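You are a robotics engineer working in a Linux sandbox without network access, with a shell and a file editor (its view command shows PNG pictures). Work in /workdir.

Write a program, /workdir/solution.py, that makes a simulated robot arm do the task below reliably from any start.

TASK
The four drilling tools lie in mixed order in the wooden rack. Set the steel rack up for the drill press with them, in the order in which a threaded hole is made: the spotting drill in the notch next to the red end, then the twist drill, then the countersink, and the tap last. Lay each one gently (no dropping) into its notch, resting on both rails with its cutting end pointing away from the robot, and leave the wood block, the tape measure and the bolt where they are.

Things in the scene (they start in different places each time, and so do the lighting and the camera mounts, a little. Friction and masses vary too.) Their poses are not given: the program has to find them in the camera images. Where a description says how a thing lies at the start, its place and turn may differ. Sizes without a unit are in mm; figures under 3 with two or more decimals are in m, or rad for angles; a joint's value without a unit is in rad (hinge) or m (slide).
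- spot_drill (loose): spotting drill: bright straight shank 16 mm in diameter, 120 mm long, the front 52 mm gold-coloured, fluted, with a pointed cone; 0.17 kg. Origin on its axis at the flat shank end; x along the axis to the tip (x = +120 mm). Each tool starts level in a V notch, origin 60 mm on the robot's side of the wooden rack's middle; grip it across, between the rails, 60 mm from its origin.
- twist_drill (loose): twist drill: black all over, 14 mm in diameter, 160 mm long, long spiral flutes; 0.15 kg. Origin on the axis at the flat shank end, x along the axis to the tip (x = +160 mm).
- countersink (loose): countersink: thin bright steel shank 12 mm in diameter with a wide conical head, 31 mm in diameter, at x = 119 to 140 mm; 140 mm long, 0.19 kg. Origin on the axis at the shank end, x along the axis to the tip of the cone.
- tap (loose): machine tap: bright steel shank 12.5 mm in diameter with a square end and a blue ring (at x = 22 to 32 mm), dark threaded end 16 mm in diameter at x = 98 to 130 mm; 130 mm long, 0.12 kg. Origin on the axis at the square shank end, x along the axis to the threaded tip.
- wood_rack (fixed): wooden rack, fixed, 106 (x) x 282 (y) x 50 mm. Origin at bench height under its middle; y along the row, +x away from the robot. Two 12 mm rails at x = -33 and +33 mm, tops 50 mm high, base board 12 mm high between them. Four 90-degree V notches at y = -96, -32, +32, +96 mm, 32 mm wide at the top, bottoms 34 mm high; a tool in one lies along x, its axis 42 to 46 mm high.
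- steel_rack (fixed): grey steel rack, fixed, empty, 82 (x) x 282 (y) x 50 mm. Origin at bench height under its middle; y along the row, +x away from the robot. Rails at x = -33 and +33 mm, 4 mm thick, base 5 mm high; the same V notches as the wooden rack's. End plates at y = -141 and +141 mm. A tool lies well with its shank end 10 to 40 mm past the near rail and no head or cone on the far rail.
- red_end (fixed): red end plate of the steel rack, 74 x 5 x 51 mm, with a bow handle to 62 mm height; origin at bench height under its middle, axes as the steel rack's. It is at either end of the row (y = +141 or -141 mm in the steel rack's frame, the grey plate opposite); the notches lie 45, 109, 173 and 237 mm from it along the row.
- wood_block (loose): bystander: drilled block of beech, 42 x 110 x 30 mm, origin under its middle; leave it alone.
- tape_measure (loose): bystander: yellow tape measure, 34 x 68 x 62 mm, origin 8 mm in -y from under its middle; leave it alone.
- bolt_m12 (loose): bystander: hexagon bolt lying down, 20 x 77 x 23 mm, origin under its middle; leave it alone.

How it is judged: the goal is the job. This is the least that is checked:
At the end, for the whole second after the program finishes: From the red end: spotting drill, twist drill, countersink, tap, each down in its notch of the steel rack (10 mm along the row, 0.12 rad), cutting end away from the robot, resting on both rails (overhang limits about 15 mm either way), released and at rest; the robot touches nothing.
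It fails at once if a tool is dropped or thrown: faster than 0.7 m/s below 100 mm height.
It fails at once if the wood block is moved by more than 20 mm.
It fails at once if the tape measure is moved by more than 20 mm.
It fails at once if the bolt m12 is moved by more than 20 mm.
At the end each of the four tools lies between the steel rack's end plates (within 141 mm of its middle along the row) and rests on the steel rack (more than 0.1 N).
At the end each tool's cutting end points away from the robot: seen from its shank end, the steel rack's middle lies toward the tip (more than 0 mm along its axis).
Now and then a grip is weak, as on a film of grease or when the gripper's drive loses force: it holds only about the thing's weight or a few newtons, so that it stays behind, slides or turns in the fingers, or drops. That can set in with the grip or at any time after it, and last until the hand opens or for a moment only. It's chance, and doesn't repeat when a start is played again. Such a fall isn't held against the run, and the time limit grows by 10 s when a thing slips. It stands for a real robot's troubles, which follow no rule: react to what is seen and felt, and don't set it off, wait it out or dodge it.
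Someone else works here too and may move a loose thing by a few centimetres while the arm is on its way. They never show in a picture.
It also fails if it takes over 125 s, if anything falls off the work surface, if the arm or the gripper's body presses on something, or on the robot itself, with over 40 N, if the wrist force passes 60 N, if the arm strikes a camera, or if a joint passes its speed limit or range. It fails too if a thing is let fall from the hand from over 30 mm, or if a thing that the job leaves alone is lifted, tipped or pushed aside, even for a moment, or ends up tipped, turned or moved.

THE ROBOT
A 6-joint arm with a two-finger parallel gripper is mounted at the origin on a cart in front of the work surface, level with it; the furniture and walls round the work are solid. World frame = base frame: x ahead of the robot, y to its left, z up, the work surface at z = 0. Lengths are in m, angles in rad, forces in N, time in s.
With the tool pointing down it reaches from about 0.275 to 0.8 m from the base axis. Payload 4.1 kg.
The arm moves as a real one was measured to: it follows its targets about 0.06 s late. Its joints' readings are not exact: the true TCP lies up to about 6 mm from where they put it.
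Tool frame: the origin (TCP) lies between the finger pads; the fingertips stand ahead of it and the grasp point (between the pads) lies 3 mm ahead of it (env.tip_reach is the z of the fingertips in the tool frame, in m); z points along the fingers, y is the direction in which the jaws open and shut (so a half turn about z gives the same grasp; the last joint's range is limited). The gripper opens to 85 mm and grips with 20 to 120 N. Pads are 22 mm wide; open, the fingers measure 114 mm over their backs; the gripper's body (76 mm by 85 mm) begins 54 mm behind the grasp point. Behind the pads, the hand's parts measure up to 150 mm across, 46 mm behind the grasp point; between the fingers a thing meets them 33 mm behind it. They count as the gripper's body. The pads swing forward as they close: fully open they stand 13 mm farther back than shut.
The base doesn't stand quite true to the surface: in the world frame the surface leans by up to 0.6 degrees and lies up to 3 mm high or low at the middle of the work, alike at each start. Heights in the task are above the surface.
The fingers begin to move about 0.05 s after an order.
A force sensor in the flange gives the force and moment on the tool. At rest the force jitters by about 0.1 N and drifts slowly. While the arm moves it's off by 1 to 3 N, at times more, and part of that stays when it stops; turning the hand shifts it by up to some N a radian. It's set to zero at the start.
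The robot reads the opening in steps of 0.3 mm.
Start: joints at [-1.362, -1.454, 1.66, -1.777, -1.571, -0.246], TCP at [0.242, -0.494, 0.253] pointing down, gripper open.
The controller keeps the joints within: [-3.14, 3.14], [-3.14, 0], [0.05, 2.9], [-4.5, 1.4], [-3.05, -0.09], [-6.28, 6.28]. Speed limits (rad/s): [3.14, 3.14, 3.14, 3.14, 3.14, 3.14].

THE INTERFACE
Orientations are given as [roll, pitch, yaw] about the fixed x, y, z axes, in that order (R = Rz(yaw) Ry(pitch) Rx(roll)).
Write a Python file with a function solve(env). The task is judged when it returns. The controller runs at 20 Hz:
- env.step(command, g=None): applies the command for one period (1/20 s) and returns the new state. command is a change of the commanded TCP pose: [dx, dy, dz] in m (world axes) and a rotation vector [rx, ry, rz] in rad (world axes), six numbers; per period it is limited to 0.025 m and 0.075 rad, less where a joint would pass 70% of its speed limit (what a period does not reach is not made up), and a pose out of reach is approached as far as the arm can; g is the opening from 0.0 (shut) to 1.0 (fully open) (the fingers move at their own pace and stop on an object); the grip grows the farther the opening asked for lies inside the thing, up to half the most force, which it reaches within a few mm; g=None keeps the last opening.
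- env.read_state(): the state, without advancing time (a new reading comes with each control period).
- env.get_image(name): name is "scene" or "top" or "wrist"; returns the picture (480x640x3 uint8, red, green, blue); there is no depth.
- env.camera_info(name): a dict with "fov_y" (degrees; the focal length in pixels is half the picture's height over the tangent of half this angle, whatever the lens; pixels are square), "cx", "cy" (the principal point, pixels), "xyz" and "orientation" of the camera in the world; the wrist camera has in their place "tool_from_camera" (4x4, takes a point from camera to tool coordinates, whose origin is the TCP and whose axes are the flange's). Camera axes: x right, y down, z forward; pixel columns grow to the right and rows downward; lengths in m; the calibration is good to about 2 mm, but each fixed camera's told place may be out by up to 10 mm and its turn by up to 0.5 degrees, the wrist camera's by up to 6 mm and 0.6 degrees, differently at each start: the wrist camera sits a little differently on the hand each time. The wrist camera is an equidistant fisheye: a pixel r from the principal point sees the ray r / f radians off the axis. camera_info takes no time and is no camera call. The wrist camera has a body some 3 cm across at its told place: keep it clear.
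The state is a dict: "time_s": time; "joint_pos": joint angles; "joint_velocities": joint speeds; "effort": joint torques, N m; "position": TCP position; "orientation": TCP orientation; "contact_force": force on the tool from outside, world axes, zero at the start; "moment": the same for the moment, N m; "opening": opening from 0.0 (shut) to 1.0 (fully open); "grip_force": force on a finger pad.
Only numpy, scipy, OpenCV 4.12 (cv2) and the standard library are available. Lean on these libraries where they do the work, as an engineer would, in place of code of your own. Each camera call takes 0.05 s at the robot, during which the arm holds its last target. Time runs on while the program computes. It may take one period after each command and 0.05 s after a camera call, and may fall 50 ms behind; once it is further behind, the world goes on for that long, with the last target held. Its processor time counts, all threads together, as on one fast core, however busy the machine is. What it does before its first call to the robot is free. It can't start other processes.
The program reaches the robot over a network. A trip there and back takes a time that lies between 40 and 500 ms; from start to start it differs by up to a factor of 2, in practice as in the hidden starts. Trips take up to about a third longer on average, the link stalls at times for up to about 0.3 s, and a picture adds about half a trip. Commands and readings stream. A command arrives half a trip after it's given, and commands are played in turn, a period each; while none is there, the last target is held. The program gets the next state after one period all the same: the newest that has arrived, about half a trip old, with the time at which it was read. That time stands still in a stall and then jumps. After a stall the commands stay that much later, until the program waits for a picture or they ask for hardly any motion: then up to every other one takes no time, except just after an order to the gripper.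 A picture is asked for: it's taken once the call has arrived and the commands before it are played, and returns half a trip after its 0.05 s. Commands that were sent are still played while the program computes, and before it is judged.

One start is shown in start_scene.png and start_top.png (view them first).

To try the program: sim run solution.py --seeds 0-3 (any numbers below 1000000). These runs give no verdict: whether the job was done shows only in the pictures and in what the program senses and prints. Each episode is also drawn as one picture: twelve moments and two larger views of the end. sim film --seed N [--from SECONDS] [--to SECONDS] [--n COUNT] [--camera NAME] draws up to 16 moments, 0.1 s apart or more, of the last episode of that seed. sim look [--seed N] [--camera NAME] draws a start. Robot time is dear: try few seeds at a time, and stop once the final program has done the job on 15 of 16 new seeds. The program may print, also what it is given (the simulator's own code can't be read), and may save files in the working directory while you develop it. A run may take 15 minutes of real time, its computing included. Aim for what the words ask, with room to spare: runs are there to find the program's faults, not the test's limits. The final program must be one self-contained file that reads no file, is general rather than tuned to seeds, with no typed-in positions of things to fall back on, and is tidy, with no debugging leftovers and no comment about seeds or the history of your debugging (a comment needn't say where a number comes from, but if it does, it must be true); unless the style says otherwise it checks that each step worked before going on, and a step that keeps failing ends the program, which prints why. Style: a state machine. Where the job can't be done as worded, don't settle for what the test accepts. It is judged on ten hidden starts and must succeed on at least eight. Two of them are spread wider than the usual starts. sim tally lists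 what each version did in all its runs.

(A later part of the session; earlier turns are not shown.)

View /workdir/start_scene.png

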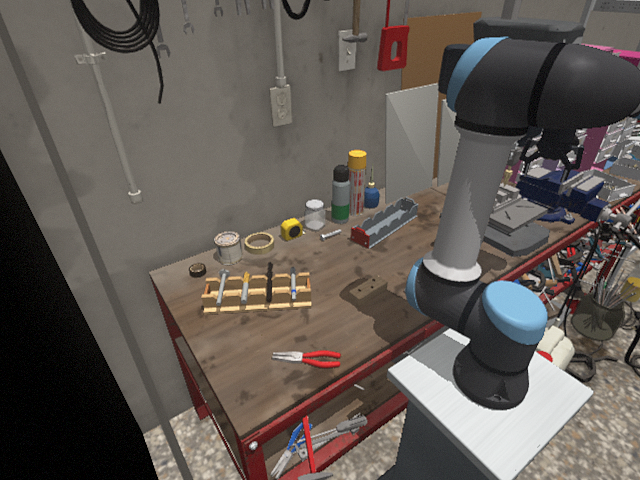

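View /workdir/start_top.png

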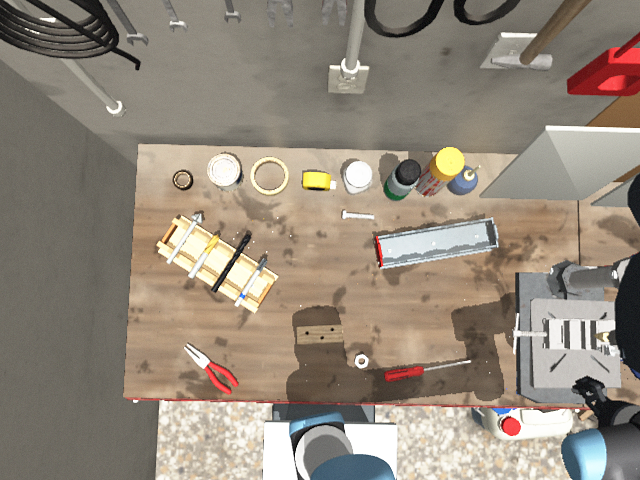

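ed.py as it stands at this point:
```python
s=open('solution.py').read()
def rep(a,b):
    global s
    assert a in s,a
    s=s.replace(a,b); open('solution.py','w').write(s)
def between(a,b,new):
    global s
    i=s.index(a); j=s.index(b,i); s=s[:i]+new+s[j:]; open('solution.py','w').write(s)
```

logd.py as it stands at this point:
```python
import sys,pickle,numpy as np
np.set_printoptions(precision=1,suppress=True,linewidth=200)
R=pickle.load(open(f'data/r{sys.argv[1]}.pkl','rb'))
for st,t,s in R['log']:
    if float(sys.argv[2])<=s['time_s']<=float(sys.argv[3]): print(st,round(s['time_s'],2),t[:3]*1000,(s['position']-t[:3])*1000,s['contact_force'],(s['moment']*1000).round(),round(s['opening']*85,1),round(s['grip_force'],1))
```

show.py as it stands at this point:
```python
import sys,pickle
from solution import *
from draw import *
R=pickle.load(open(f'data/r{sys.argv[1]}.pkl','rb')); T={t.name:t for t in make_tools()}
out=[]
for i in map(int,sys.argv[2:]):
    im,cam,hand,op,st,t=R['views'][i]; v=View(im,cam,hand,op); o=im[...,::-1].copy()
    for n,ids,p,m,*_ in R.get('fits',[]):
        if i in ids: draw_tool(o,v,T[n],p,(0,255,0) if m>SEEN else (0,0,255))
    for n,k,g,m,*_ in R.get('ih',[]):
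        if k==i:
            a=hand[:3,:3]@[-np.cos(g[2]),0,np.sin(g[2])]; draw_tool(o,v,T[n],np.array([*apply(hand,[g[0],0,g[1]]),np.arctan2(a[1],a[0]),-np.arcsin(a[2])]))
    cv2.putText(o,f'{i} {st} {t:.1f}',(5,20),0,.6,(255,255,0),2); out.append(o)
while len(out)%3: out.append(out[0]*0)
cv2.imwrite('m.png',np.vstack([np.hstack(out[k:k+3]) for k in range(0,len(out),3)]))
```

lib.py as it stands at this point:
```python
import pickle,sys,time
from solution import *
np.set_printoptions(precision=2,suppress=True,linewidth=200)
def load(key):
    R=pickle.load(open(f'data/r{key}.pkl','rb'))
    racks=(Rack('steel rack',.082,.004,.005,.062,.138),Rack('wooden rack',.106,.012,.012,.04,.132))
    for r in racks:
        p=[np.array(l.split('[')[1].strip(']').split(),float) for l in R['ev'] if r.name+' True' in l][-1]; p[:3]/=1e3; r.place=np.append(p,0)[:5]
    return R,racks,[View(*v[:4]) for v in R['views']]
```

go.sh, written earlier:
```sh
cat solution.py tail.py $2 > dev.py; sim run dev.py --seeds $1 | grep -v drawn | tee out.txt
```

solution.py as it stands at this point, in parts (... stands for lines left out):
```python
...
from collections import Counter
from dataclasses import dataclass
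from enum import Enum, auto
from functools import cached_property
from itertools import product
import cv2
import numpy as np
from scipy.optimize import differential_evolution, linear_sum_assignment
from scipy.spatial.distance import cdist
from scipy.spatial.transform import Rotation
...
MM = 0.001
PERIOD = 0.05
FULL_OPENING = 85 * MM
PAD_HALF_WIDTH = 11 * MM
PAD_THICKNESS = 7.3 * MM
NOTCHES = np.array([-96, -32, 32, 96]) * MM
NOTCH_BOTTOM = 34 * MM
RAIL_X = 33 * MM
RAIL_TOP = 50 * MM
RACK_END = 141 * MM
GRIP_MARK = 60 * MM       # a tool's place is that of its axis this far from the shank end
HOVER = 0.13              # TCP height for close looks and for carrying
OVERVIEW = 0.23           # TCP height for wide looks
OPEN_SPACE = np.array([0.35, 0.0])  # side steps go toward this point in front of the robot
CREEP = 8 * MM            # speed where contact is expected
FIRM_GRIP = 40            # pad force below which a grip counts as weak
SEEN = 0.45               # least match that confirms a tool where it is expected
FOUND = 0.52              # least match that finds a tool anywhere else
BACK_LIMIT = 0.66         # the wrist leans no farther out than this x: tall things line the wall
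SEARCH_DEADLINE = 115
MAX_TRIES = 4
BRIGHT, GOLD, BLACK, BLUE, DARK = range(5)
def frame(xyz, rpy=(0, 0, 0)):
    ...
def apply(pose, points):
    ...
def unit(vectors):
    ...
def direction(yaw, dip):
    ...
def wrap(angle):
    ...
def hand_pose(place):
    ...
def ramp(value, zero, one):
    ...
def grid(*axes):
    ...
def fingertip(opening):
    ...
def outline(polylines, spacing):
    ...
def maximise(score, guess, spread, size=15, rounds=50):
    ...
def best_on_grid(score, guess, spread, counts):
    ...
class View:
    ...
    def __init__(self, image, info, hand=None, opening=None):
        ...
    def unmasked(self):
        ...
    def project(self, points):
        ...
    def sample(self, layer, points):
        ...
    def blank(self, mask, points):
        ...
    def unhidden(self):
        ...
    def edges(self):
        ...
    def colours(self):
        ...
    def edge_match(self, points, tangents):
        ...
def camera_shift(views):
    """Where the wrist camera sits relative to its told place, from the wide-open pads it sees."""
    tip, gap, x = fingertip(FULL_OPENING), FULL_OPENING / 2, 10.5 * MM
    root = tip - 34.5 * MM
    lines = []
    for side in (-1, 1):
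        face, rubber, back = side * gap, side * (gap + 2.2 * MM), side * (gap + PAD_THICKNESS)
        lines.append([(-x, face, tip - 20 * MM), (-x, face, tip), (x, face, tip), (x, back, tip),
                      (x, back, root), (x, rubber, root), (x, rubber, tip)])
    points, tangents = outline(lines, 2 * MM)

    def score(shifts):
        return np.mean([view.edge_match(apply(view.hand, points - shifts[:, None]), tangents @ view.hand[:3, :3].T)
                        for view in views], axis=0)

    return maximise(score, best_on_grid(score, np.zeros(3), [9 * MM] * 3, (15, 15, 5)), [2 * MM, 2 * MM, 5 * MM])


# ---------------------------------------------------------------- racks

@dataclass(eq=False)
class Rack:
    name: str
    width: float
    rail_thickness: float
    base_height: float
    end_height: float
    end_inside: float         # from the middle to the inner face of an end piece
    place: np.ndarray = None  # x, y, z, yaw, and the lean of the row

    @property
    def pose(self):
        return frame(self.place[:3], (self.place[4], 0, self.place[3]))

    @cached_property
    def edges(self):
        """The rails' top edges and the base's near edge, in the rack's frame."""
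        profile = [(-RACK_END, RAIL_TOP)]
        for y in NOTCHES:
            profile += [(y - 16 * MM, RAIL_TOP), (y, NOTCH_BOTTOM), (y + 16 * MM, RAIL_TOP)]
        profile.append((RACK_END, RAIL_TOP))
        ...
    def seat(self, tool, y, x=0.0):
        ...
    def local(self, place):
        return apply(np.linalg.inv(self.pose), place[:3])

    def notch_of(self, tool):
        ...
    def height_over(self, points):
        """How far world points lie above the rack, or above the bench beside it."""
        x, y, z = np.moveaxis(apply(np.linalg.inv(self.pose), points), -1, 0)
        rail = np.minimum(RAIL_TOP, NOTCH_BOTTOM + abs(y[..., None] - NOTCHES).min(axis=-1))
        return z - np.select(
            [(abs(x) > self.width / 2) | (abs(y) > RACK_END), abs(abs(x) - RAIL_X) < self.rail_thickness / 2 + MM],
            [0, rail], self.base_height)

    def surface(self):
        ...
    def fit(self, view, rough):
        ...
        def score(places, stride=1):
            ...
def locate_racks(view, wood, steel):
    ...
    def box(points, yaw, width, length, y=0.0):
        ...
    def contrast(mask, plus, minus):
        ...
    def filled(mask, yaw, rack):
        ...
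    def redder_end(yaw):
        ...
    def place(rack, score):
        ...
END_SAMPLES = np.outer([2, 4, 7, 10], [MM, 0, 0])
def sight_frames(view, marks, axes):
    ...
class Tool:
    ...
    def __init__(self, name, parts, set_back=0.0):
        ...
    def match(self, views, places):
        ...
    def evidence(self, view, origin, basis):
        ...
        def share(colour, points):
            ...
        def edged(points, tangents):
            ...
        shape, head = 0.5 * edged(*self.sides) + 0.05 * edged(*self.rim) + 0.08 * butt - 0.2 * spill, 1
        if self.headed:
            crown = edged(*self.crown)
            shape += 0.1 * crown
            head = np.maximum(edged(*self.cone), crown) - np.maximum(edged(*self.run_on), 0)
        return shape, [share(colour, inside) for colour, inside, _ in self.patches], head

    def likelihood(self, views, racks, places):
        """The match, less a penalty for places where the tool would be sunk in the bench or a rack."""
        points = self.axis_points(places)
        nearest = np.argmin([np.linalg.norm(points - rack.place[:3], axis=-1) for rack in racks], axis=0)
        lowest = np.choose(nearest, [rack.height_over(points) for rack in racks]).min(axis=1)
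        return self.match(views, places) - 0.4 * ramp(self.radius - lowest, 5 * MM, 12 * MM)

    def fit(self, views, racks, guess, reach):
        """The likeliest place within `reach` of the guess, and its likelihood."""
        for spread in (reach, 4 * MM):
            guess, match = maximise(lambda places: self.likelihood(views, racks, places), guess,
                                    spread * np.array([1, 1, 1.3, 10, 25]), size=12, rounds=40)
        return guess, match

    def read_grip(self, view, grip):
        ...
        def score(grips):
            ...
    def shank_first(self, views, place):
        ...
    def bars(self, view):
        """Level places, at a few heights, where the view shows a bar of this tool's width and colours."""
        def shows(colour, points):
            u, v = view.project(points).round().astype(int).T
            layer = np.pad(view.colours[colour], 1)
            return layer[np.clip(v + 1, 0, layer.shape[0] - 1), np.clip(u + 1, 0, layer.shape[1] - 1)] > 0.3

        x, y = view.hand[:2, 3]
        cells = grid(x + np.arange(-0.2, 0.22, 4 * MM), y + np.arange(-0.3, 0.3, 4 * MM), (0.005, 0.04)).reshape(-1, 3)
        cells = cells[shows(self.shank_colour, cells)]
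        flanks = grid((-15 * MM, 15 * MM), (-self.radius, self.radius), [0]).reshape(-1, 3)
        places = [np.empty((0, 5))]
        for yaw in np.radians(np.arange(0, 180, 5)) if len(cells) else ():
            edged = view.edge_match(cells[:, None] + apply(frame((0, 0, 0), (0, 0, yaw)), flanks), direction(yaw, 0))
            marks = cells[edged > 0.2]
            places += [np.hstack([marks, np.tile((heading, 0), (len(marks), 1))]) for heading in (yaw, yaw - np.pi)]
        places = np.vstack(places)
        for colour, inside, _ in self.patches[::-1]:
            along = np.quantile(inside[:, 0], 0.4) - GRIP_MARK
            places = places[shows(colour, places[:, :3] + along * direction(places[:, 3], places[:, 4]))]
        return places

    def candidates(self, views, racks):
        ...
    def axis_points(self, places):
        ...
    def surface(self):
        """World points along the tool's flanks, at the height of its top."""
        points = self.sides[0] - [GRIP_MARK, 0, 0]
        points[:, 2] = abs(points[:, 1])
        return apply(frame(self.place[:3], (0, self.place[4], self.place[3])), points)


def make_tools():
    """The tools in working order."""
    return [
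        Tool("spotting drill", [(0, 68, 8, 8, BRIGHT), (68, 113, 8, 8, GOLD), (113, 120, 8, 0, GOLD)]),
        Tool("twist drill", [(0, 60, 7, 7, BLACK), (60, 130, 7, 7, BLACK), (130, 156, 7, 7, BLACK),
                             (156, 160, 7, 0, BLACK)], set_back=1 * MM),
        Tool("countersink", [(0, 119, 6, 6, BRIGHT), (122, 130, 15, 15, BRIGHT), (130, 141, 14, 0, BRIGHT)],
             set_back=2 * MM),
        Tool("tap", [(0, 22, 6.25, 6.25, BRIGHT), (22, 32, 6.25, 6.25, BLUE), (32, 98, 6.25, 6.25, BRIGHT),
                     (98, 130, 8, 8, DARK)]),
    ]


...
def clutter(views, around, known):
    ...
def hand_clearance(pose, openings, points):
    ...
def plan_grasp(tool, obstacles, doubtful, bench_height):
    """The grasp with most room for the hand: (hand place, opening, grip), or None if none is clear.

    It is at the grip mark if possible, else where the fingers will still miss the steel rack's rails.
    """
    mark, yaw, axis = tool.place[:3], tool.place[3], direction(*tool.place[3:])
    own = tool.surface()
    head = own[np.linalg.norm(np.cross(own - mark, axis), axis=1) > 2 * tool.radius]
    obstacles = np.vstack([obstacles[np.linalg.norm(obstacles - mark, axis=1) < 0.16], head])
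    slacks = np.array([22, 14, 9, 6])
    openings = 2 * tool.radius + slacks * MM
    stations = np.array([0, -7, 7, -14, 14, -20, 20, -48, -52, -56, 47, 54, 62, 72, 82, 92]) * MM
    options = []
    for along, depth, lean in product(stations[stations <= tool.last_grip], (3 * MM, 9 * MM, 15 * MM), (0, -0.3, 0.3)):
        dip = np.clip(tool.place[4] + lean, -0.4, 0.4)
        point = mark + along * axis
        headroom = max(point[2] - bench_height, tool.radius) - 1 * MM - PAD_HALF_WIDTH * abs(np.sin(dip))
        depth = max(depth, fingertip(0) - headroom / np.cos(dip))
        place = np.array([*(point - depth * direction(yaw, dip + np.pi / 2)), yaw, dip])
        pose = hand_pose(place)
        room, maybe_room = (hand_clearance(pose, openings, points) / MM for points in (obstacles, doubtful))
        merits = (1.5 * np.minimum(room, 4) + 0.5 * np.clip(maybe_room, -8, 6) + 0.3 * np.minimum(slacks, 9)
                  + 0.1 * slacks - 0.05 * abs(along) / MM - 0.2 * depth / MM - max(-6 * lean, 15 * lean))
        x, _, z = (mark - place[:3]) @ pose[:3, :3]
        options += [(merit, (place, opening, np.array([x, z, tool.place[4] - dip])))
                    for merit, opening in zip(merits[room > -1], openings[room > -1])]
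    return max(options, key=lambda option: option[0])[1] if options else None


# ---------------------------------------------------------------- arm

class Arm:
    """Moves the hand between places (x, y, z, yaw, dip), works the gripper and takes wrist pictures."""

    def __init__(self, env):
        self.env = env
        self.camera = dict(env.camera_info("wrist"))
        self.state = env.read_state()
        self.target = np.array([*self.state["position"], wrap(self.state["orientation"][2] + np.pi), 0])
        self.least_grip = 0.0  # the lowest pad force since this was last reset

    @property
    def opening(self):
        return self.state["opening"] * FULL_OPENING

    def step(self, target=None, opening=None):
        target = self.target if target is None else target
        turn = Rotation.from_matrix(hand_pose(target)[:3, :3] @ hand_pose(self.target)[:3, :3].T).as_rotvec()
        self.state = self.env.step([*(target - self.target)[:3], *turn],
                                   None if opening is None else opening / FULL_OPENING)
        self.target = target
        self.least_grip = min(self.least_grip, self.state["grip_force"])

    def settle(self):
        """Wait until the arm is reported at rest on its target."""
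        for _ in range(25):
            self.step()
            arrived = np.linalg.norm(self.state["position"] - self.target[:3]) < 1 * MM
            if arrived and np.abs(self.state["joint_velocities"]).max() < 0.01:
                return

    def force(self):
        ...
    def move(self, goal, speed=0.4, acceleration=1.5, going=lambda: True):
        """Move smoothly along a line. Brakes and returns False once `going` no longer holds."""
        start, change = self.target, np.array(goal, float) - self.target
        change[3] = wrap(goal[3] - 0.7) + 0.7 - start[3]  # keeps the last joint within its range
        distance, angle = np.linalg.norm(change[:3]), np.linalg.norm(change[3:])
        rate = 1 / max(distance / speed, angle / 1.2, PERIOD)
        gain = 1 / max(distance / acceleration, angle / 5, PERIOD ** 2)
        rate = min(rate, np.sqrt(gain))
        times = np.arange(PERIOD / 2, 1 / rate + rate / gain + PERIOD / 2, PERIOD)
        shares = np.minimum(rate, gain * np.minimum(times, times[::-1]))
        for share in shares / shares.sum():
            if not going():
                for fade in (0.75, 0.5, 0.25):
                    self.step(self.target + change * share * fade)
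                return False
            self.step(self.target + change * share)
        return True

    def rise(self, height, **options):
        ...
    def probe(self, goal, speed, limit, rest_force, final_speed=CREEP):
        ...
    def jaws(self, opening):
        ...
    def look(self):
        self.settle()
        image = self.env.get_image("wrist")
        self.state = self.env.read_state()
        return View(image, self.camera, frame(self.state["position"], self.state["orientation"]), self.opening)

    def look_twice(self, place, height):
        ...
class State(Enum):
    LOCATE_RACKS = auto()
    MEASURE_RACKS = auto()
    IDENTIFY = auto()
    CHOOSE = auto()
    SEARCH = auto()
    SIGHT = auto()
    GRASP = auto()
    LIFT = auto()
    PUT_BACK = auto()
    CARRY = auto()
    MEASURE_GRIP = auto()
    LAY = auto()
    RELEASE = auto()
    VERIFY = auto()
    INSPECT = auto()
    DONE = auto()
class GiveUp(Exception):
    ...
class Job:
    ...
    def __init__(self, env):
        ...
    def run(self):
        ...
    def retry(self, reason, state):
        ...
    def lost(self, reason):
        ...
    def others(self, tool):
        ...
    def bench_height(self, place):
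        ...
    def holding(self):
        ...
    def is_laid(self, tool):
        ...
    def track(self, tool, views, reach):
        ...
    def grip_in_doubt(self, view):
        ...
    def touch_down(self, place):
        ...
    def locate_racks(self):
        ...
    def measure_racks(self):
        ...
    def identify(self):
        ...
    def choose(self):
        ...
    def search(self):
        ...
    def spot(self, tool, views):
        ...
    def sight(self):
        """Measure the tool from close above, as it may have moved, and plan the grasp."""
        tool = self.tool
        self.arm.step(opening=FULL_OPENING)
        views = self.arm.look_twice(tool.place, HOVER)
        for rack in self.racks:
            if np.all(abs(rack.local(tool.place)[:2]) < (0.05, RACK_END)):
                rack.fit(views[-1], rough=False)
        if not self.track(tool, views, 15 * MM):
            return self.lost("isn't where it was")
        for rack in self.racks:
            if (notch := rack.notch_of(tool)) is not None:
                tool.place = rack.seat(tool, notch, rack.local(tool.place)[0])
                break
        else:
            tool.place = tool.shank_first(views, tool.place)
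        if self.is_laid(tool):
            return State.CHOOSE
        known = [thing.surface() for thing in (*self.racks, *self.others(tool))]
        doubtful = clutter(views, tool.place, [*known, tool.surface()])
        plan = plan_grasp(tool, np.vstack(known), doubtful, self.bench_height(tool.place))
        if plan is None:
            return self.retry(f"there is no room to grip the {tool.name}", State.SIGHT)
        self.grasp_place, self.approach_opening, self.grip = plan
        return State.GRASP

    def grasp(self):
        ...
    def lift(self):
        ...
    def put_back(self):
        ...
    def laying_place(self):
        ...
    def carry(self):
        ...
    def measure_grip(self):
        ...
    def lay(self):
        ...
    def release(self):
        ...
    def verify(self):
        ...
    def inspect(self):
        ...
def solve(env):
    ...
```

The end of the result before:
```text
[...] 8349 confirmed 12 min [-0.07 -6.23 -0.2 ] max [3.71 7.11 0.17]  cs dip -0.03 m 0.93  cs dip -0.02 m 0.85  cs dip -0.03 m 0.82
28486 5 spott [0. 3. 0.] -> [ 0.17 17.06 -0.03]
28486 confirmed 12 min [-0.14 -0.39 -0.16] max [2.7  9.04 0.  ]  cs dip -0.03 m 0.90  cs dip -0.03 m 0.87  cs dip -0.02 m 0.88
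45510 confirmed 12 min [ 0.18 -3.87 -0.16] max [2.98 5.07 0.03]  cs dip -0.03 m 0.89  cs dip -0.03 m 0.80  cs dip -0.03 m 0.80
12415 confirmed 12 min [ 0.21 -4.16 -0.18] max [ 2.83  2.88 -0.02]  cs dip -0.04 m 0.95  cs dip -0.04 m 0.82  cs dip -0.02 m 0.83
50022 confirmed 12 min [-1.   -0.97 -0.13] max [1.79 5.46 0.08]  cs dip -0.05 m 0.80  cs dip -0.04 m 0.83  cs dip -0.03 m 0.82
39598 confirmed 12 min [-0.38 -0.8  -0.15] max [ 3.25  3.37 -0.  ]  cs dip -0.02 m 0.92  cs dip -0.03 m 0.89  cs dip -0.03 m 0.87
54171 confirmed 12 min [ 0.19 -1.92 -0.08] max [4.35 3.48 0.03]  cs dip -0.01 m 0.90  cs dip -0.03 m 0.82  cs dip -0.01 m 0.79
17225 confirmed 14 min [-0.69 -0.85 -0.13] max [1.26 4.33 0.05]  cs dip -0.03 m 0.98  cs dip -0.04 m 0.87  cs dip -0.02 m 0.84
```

```bash
cd /workdir; python3 - <<'E'
from ed import *
between("    def likelihood","    def fit(self, views",'''    def likelihood(self, views, racks, places):
        """The match, marked down where the tool would be sunk in something, or a rail could pass for it."""
        points = self.axis_points(places)
        nearest = np.argmin([np.linalg.norm(points - rack.place[:3], axis=-1) for rack in racks], axis=0)
        lowest = np.choose(nearest, [rack.height_over(points) for rack in racks]).min(axis=1)
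        rail_like = np.any([rack.covers(places) & (abs(np.cos(places[:, 3] - rack.place[3])) < 0.3)
                            for rack in racks], axis=0)
        return self.match(views, places) - 0.4 * ramp(self.radius - lowest, 5 * MM, 12 * MM) - 0.15 * rail_like

''')
rep("return apply(np.linalg.inv(self.pose), place[:3])\n","""return apply(np.linalg.inv(self.pose), place[..., :3])

    def covers(self, place):
        return np.all(abs(self.local(place)[..., :2]) < (self.width / 2 + 10 * MM, RACK_END), axis=-1)
""")
rep("if np.all(abs(rack.local(tool.place)[:2]) < (0.05, RACK_END)):","if rack.covers(tool.place):")
rep("np.moveaxis(apply(np.linalg.inv(self.pose), points), -1, 0)","np.moveaxis(self.local(points), -1, 0)")
rep("cells = cells[shows(self.shank_colour, cells)]","cells = cells[shows(self.shank_colour, cells) & (cells[:, 0] < BACK_LIMIT + 0.03)]")
E
sh go.sh 109 inj2.py;  sh go.sh 110-112 inj.py
```

```text
seed 109: ran (88.99 s, 3.59 s of it while the program computed)
  peaks (forces smoothed over 0.04 s; joint_speed as a share of its limit): {'wrist_N': 8.61, 'joint_speed': 0.58}
  printed:
    eased spotting drill 20 1.9 13.5
    16.0 s: the spotting drill has slipped in the hand; going to MEASURE_GRIP
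    eased twist drill 21 1.7 32.1
    34.5 s: the twist drill has slipped in the hand; going to MEASURE_GRIP
    eased countersink 21 2.2 51.6
    54.8 s: the countersink has slipped in the hand; going to MEASURE_GRIP
    eased tap 25 2.3 73.2
    76.9 s: the tap has slipped in the hand; going to MEASURE_GRIP
    Done: the four tools lie in the steel rack in working order.
    key 57234
1 run
seed 110: ran (88.51 s, 6.62 s of it while the program computed)
  peaks (forces smoothed over 0.04 s; joint_speed as a share of its limit): {'wrist_N': 27.01, 'joint_speed': 0.6}
  printed:
    inject countersink 0.06 42.0
    42.5 s: the countersink fell from the hand; going to SEARCH
    inject tap 0.24 66.5
    67.0 s: the tap fell from the hand; going to SEARCH
    Done: the four tools lie in the steel rack in working order.
    key 94063
seed 111: stopped at 125.01 s: out of time (125.01 s, 3.52 s of it while the program computed)
  peaks (forces smoothed over 0.04 s; joint_speed as a share of its limit): {'wrist_N': 24.82, 'joint_speed': 0.69}
  printed:
    38.0 s: the spotting drill doesn't lie well in its notch; going to CHOOSE
    67.8 s: the spotting drill doesn't lie well in its notch; going to CHOOSE
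    97.2 s: the spotting drill doesn't lie well in its notch; going to CHOOSE
    key 37414
seed 112: ran (79.66 s, 7.06 s of it while the program computed)
  peaks (forces smoothed over 0.04 s; joint_speed as a share of its limit): {'wrist_N': 23.82, 'joint_speed': 0.54}
  printed:
    10.8 s: the grip on the spotting drill is weak; going to PUT_BACK
    inject twist drill 0.34 33.6
    34.1 s: the twist drill fell from the hand; going to SEARCH
    56.6 s: the grip on the countersink is weak; going to PUT_BACK
    inject countersink 0.71 67.6
    68.2 s: the countersink fell from the hand; going to SEARCH
    73.2 s: there is no room to grip the countersink; going to SIGHT
    74.7 s: there is no room to grip the countersink; going to SIGHT
    76.4 s: there is no room to grip the countersink; going to SIGHT
    Stopped: there is no room to grip the countersink (4 times).
    key 28276
3 run
```

```bash
cd /workdir; head -40 data/r37414.txt | cut -c1-150; python3 logd.py 37414 0 9 | awk 'NR%4==0'; tail -12 data/r28276.txt| cut -c1-150; n=$(python3 -c "import pickle;print(len(pickle.load(open('data/r28276.pkl','rb'))['views']))"); python3 show.py 28276 $((n-9)) $((n-2)) $((n-1))
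```

View /workdir/m.png

```text
0.0 locate_racks 
1.2 measure_racks 
    rack steel rack True [440.999 141.505  -4.699   0.078   0.   ]
    rack wooden rack True [ 546.971 -237.882   -4.512   -0.185    0.007]
6.5 identify 
    rack wooden rack True [ 547.616 -238.061   -5.742   -0.186    0.002]
8.9 choose 
8.9 sight spotting drill
    rack wooden rack True [ 546.382 -238.435   -5.592   -0.188   -0.   ]
    fit spotting drill [3, 4] [ 530.154 -332.966   40.324   -0.186    0.011] d [ 0.299 -0.484  0.917 -0.     0.011] 0.85
    plan 189 (array([ 530.138, -333.052,   42.749,   -0.188,    0.   ]), np.float64(0.03), array([0., 3., 0.]))
12.5 grasp spotting drill
    jaws 30.0 0.0 F [-2.899 -1.679  0.653]
    probe None left 0.2 F [-0.323 -0.42   0.337]
    jaws 14.2 58.3 F [-2.639  4.037  3.829]
16.2 lift spotting drill
    inhand 5 [-0.23   2.985 -0.027] True
18.0 carry spotting drill
    rack steel rack True [441.633 142.29   -4.821   0.081   0.009]
    inhand 6 [0.149 5.537 0.02 ] True
22.7 lay spotting drill
    inhand 7 [-0.258  4.401 -0.007] True
    probe [-0.444  1.485  2.548] left 5.5 F [-0.979  2.856  4.913]
    probe [ 1.12  12.749 11.141] left 6.9 F [ 1.2   12.63  11.293]
    probe [ 0.473 16.679 14.785] left 8.3 F [ 0.548 16.805 14.498]
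    probe [ 0.141 18.065 16.469] left 9.7 F [ 0.13  18.181 16.312]
    probe [-1.52  14.214 19.635] left 11.3 F [-1.657 14.402 19.704]
    probe [-3.033  8.805 21.032] left 12.8 F [-3.533  8.982 21.282]
    probe [ 0.405 12.163 15.178] left 9.9 F [ 0.913  1.068 11.584]
33.9 release spotting drill
    jaws 29.4 0.0 F [-2.404 -1.772  0.1  ]
34.5 verify spotting drill
    fit spotting drill [8, 9] [437.255 223.787  59.446   0.01    0.263] d [ -8.616 -14.757  18.11   -0.07    0.263] 0.47
!! the spotting drill doesn't lie well in its notch
38.0 choose spotting drill
38.0 sight spotting drill
    rack steel rack True [441.652 141.916  -5.199   0.081   0.009]
    fit spotting drill [10, 11] [432.816 220.563  51.271   0.101   0.023] d [-4.439 -3.224 -8.175  0.09  -0.239] 0.72
    plan 6 (array([432.886, 220.57 ,  54.27 ,   0.101,   0.023]), np.float64(0.038), array([-0.,  3.,  0.]))
41.8 grasp spotting drill
locate_racks 0.48 [ 248.7 -465.7  253.3] [ -4.9 -19.   -0.2] [-0.6 -1.3 -0.6] [-159.   50.    4.] 85.0 0.0
locate_racks 0.68 [ 266.9 -393.   253.3] [ -8.3 -33.5  -0.2] [-1.  -1.1 -0.4] [  9. -16.   1.] 85.0 0.0
locate_racks 0.88 [ 285.8 -317.3  253.3] [ -8.2 -33.2   0.1] [ 0.4 -3.   0.9] [ 20. -19.   1.] 85.0 0.0
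locate_racks 1.08 [ 299.8 -261.2  253.3] [ -4.5 -18.4   0.1] [ 0.2  2.1 -0.4] [187. -46.   2.] 85.0 0.0
measure_racks 1.28 [ 303.9 -247.   252.9] [-2.  -6.4  0.6] [-0.6 -1.9  0.4] [68. -4. 15.] 85.0 0.0
measure_racks 1.48 [ 321.9 -191.6  249.4] [ -9.6 -30.1   1.8] [ 1.3 -2.9 -0.1] [-146.   35.    7.] 85.0 0.0
measure_racks 1.68 [ 345.3 -119.7  245. ] [-10.1 -31.7   2. ] [ 0.2 -0.3  1.2] [ 20. -36.   1.] 85.0 0.0
measure_racks 1.88 [368.7 -47.8 240.5] [-10.4 -32.6   2.1] [-1.9 -2.2  0.7] [ 23. -46.   1.] 85.0 0.0
measure_racks 2.08 [392.1  24.2 236.1] [-11.1 -34.8   2.2] [-1.  -1.9  1. ] [ 25. -36.   3.] 85.0 0.0
measure_racks 2.28 [414.8  94.1 231.8] [-10.7 -33.7   2.2] [ 0.5 -2.4 -0.8] [ 31. -30.  -5.] 85.0 0.0
measure_racks 2.48 [424.  122.6 230. ] [-3.2 -9.8  0.5] [-3.4 -0.7 -0.3] [215. -93.  -6.] 85.0 0.0
measure_racks 2.68 [424.  122.6 230. ] [-1.2 -3.8  0.2] [-2.2 -1.9  0.2] [ 32. -43.  -3.] 85.0 0.0
measure_racks 2.88 [424.  122.6 230. ] [-1.2 -3.9  0.2] [-2.3 -1.8  0.1] [ 43. -33.  18.] 85.0 0.0
measure_racks 3.08 [424.  122.6 230. ] [-1.2 -3.9  0.2] [-2.2 -1.7  0.5] [ 32. -38.  -2.] 85.0 0.0
measure_racks 3.28 [424.  122.6 230. ] [-1.2 -3.9  0.2] [-2.3 -1.8  0.5] [ 39. -44.   5.] 85.0 0.0
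measure_racks 3.48 [424.  122.6 230. ] [-1.2 -3.9  0.2] [-2.4 -1.8  0.6] [ 37. -45.   9.] 85.0 0.0
measure_racks 3.68 [424.  122.6 230. ] [-1.2 -3.9  0.2] [-2.4 -1.8  0.3] [ 44. -40.  14.] 85.0 0.0
measure_racks 4.0 [428.2 106.7 230. ] [-4.5  8.6  0.3] [-2.9 -1.1 -0.4] [185.   7.   2.] 85.0 0.0
measure_racks 4.2 [445.3  40.9 230. ] [-9.7 29.3  0.3] [-4.9 -0.8 -0.8] [199. -11.   3.] 85.0 0.0
measure_racks 4.34 [464.9 -34.4 230. ] [-15.4  51.3   0.3] [-3.8 -3.1  0.7] [ 53. -54.  21.] 85.0 0.0
measure_racks 4.6 [ 484.5 -109.7  230. ] [-18.7  64.2   0.5] [-3.1 -0.6  0.2] [139. -38.   9.] 85.0 0.0
measure_racks 4.8 [ 504.1 -184.9  230. ] [-18.6  63.7   0.3] [-3.3 -2.4  0. ] [ 40. -59.  13.] 85.0 0.0
measure_racks 5.0 [ 518.6 -240.8  230. ] [-13.6  44.3   0.3] [-2.7 -2.2 -0.4] [  4. -72.  18.] 85.0 0.0
measure_racks 5.2 [ 520.4 -247.8  230. ] [-2.6  0.7 -0. ] [-2.2 -3.5  0.6] [-138. -110.    7.] 85.0 0.0
measure_racks 5.4 [ 520.4 -247.8  230. ] [-1.2 -4.1  0.1] [-2.6 -2.   0.5] [ 42. -60.   5.] 85.0 0.0
measure_racks 5.6 [ 520.4 -247.8  230. ] [-1.2 -3.9  0.2] [-2.7 -1.8  0.2] [ 39. -35.  16.] 85.0 0.0
measure_racks 5.8 [ 520.4 -247.8  230. ] [-1.2 -3.9  0.2] [-2.7 -1.6  0.4] [ 40. -49.  10.] 85.0 0.0
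measure_racks 6.0 [ 520.4 -247.8  230. ] [-1.2 -3.9  0.2] [-2.5 -1.8  0.2] [ 45. -44.   9.] 85.0 0.0
measure_racks 6.2 [ 520.4 -247.8  230. ] [-1.2 -3.9  0.2] [-2.7 -1.9  0.2] [ 32. -48.   9.] 85.0 0.0
identify 7.12 [ 521.3 -247.6  228.8] [-2.1 -4.1  1.5] [-2.7 -2.   0.5] [ 41. -47.  -6.] 85.0 0.0
identify 7.32 [ 542.3 -243.   199.9] [-13.1  -6.9  17.4] [-2.7 -1.7  0.9] [20. 35.  5.] 85.0 0.0
identify 7.52 [ 556.8 -239.7  180. ] [-4.4 -4.5  4.1] [-2.2 -1.7 -0.8] [  66. -118.    7.] 85.0 0.0
identify 7.72 [ 556.8 -239.7  180. ] [-1.1 -3.9  0. ] [-2.8 -2.2  1.1] [ 41. -41.   4.] 85.0 0.0
identify 7.92 [ 556.8 -239.7  180. ] [-1.2 -3.9  0.2] [-2.9 -2.5  1. ] [ 53. -43.  -5.] 85.0 0.0
identify 8.12 [ 556.8 -239.7  180. ] [-1.2 -3.9  0.2] [-2.8 -2.4  1. ] [ 33. -51.  12.] 85.0 0.0
identify 8.32 [ 556.8 -239.7  180. ] [-1.2 -3.9  0.2] [-3.  -2.5  0.8] [ 52. -60.   3.] 85.0 0.0
identify 8.52 [ 556.8 -239.7  180. ] [-1.2 -3.9  0.2] [-3.  -2.4  1. ] [ 41. -54.   5.] 85.0 0.0
identify 8.72 [ 556.8 -239.7  180. ] [-1.2 -3.9  0.2] [-2.9 -2.5  1.1] [ 46. -60.  -0.] 85.0 0.0
    fit countersink [39, 40] [ 508.514 -124.371   48.648    0.102   -0.03 ] d [-0.054 -0.026 -0.329  0.003 -0.003] 0.83
    plan 0 None
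!! there is no room to grip the countersink
74.7 sight countersink
    rack steel rack True [ 497.74  -244.667   -7.767   -0.176    0.012]
    fit countersink [41, 42] [ 508.694 -124.322   47.896    0.102   -0.037] d [ 0.18   0.049 -0.752 -0.001 -0.007] 0.84
    plan 0 None
!! there is no room to grip the countersink
76.4 sight countersink
    rack steel rack True [ 497.776 -244.603   -7.775   -0.176    0.01 ]
    fit countersink [43, 44] [ 508.549 -124.342   48.345    0.1     -0.034] d [-0.145 -0.02   0.449 -0.002  0.003] 0.83
    plan 0 None
```

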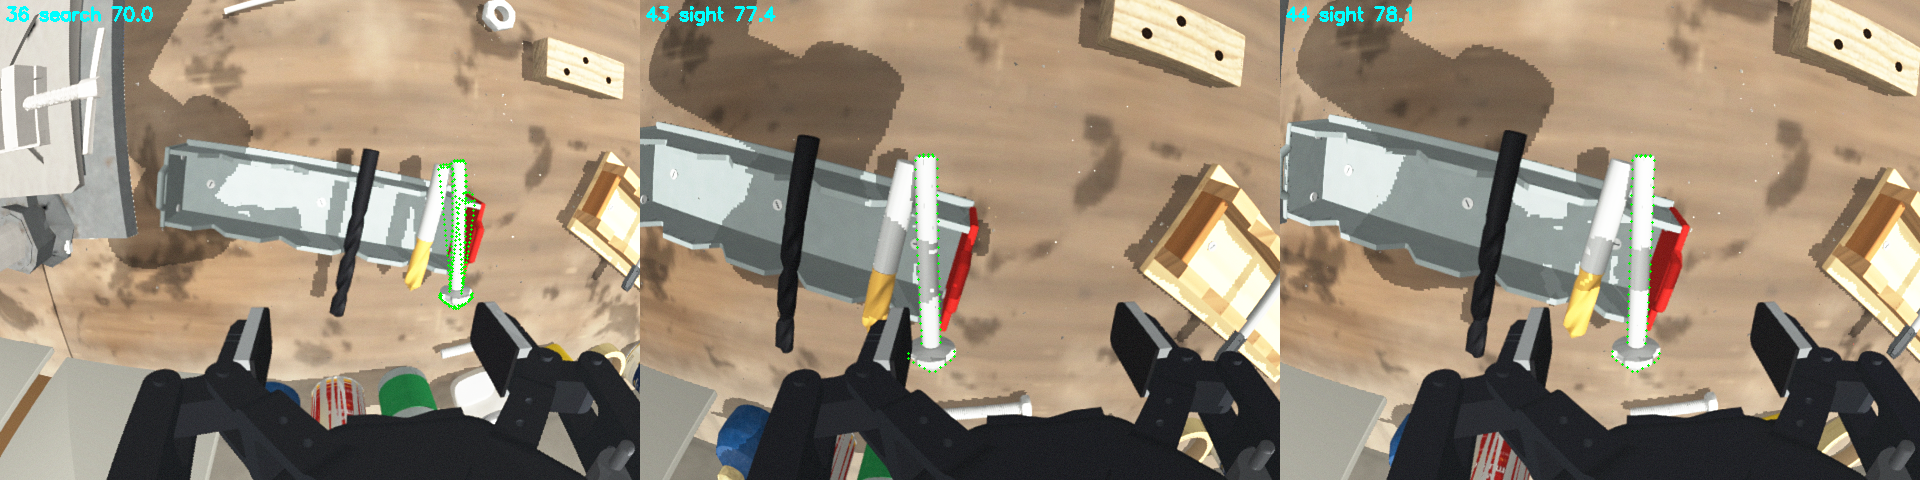

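```bash
cd /workdir; python3 - <<'E'
from ed import *
between("        turn = Rotation.from_matrix","        self.least_grip = min",'''        pose = hand_pose(target)
        turn = Rotation.from_matrix(pose[:3, :3] @ self.commanded[:3, :3].T).as_rotvec()
        self.state = self.env.step([*(pose - self.commanded)[:3, 3], *turn],
                                   None if opening is None else opening / FULL_OPENING)
        self.target, self.commanded = target, pose
''')
rep('''        self.least_grip = 0.0 ''','''        self.commanded = self.pose
        self.least_grip = 0.0 ''')
rep('''    @property
    def opening(self):''','''    @property
    def pose(self):
        return frame(self.state["position"], self.state["orientation"])

    @property
    def at_rest(self):
        return np.abs(self.state["joint_velocities"]).max() < 0.01

    @property
    def opening(self):''')
rep('''if arrived and np.abs(self.state["joint_velocities"]).max() < 0.01:''',"if arrived and self.at_rest:")
rep('''        return View(image, self.camera, frame(self.state["position"], self.state["orientation"]), self.opening)''',
'''        error = abs(self.pose - self.commanded)
        if self.at_rest and (error[:3, 3].max() > 1 * MM or error[:3, :3].max() > 0.005):
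            self.commanded = self.pose  # the controller cut a command short; the next step makes it up
        return View(image, self.camera, self.pose, self.opening)''')
rep("        rate = 1 / max(distance / speed, angle / 1.2, PERIOD)\n","""        swing = distance / min(np.hypot(*(start + change * share)[:2]) for share in (0, 0.5, 1))
        rate = 1 / max(distance / speed, angle / 1.2, (angle + swing) / 1.8, PERIOD)
""")
between('''        """World points along the tool's flanks''',"def make_tools",'''        """World points on the tool's upper half."""
        x, radius, _ = self.sides[0].T
        points = [np.column_stack([x - GRIP_MARK, radius * np.cos(a), abs(radius) * np.sin(a)]) for a in (0, 0.6, 1.2)]
        return apply(frame(self.place[:3], (0, self.place[4], self.place[3])), np.vstack(points))


''')
rep("20, -48, -52","20, 26, 32, -40, -48, -52")
rep("(3 * MM, 9 * MM, 15 * MM), (0, -0.3, 0.3)):","np.array([3, 9, 15, 18]) * MM, (0, -0.3, 0.3)):")
rep("- max(-6 * lean, 15 * lean))","- max(-6 * lean, 15 * lean)\n                  - 4 * (20 * MM < abs(along) < 47 * MM))")
rep("room > -1], openings[room > -1]","room > -3], openings[room > -3]")
E
cat > t16.py <<'E'
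from lib import *
R,racks,V=load(28276); T=make_tools(); T[2].place=R['fits'][-1][2]; T[0].place=racks[0].seat(T[0],.096); t=time.process_time()
S=np.vstack([r.surface() for r in (*racks,T[0])]);p=plan_grasp(T[2],S,np.empty((0,3)),racks[0].place[2]); print(racks[0].local(T[2].place)*1e3,p[0],p[1],p[2]*1e3,hand_clearance(hand_pose(p[0]),[p[1]],S)*1e3,time.process_time()-t)
E
python3 t16.py && sh go.sh 111-112 inj.py
```

```text
[-10.45 120.84  54.91] [ 0.49 -0.13  0.07  0.1  -0.03] 0.034 [-20.  18.   0.] [-2.55] 0.15880636000000004
seed 111: ran (82.61 s, 5.27 s of it while the program computed)
  peaks (forces smoothed over 0.04 s; joint_speed as a share of its limit): {'wrist_N': 23.41, 'joint_speed': 0.58}
  printed:
    inject twist drill 0.45 26.5
    27.0 s: the twist drill fell from the hand; going to SEARCH
    inject tap 0.19 64.3
    64.8 s: the tap fell from the hand; going to SEARCH
    Done: the four tools lie in the steel rack in working order.
    key 37414
seed 112: ran (85.46 s, 5.89 s of it while the program computed)
  peaks (forces smoothed over 0.04 s; joint_speed as a share of its limit): {'wrist_N': 21.58, 'joint_speed': 0.46}
  printed:
    inject twist drill 0.34 25.4
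    25.9 s: the twist drill fell from the hand; going to SEARCH
    inject countersink 0.71 50.3
    50.8 s: the countersink fell from the hand; going to SEARCH
    Done: the four tools lie in the steel rack in working order.
    key 28276
2 run
```

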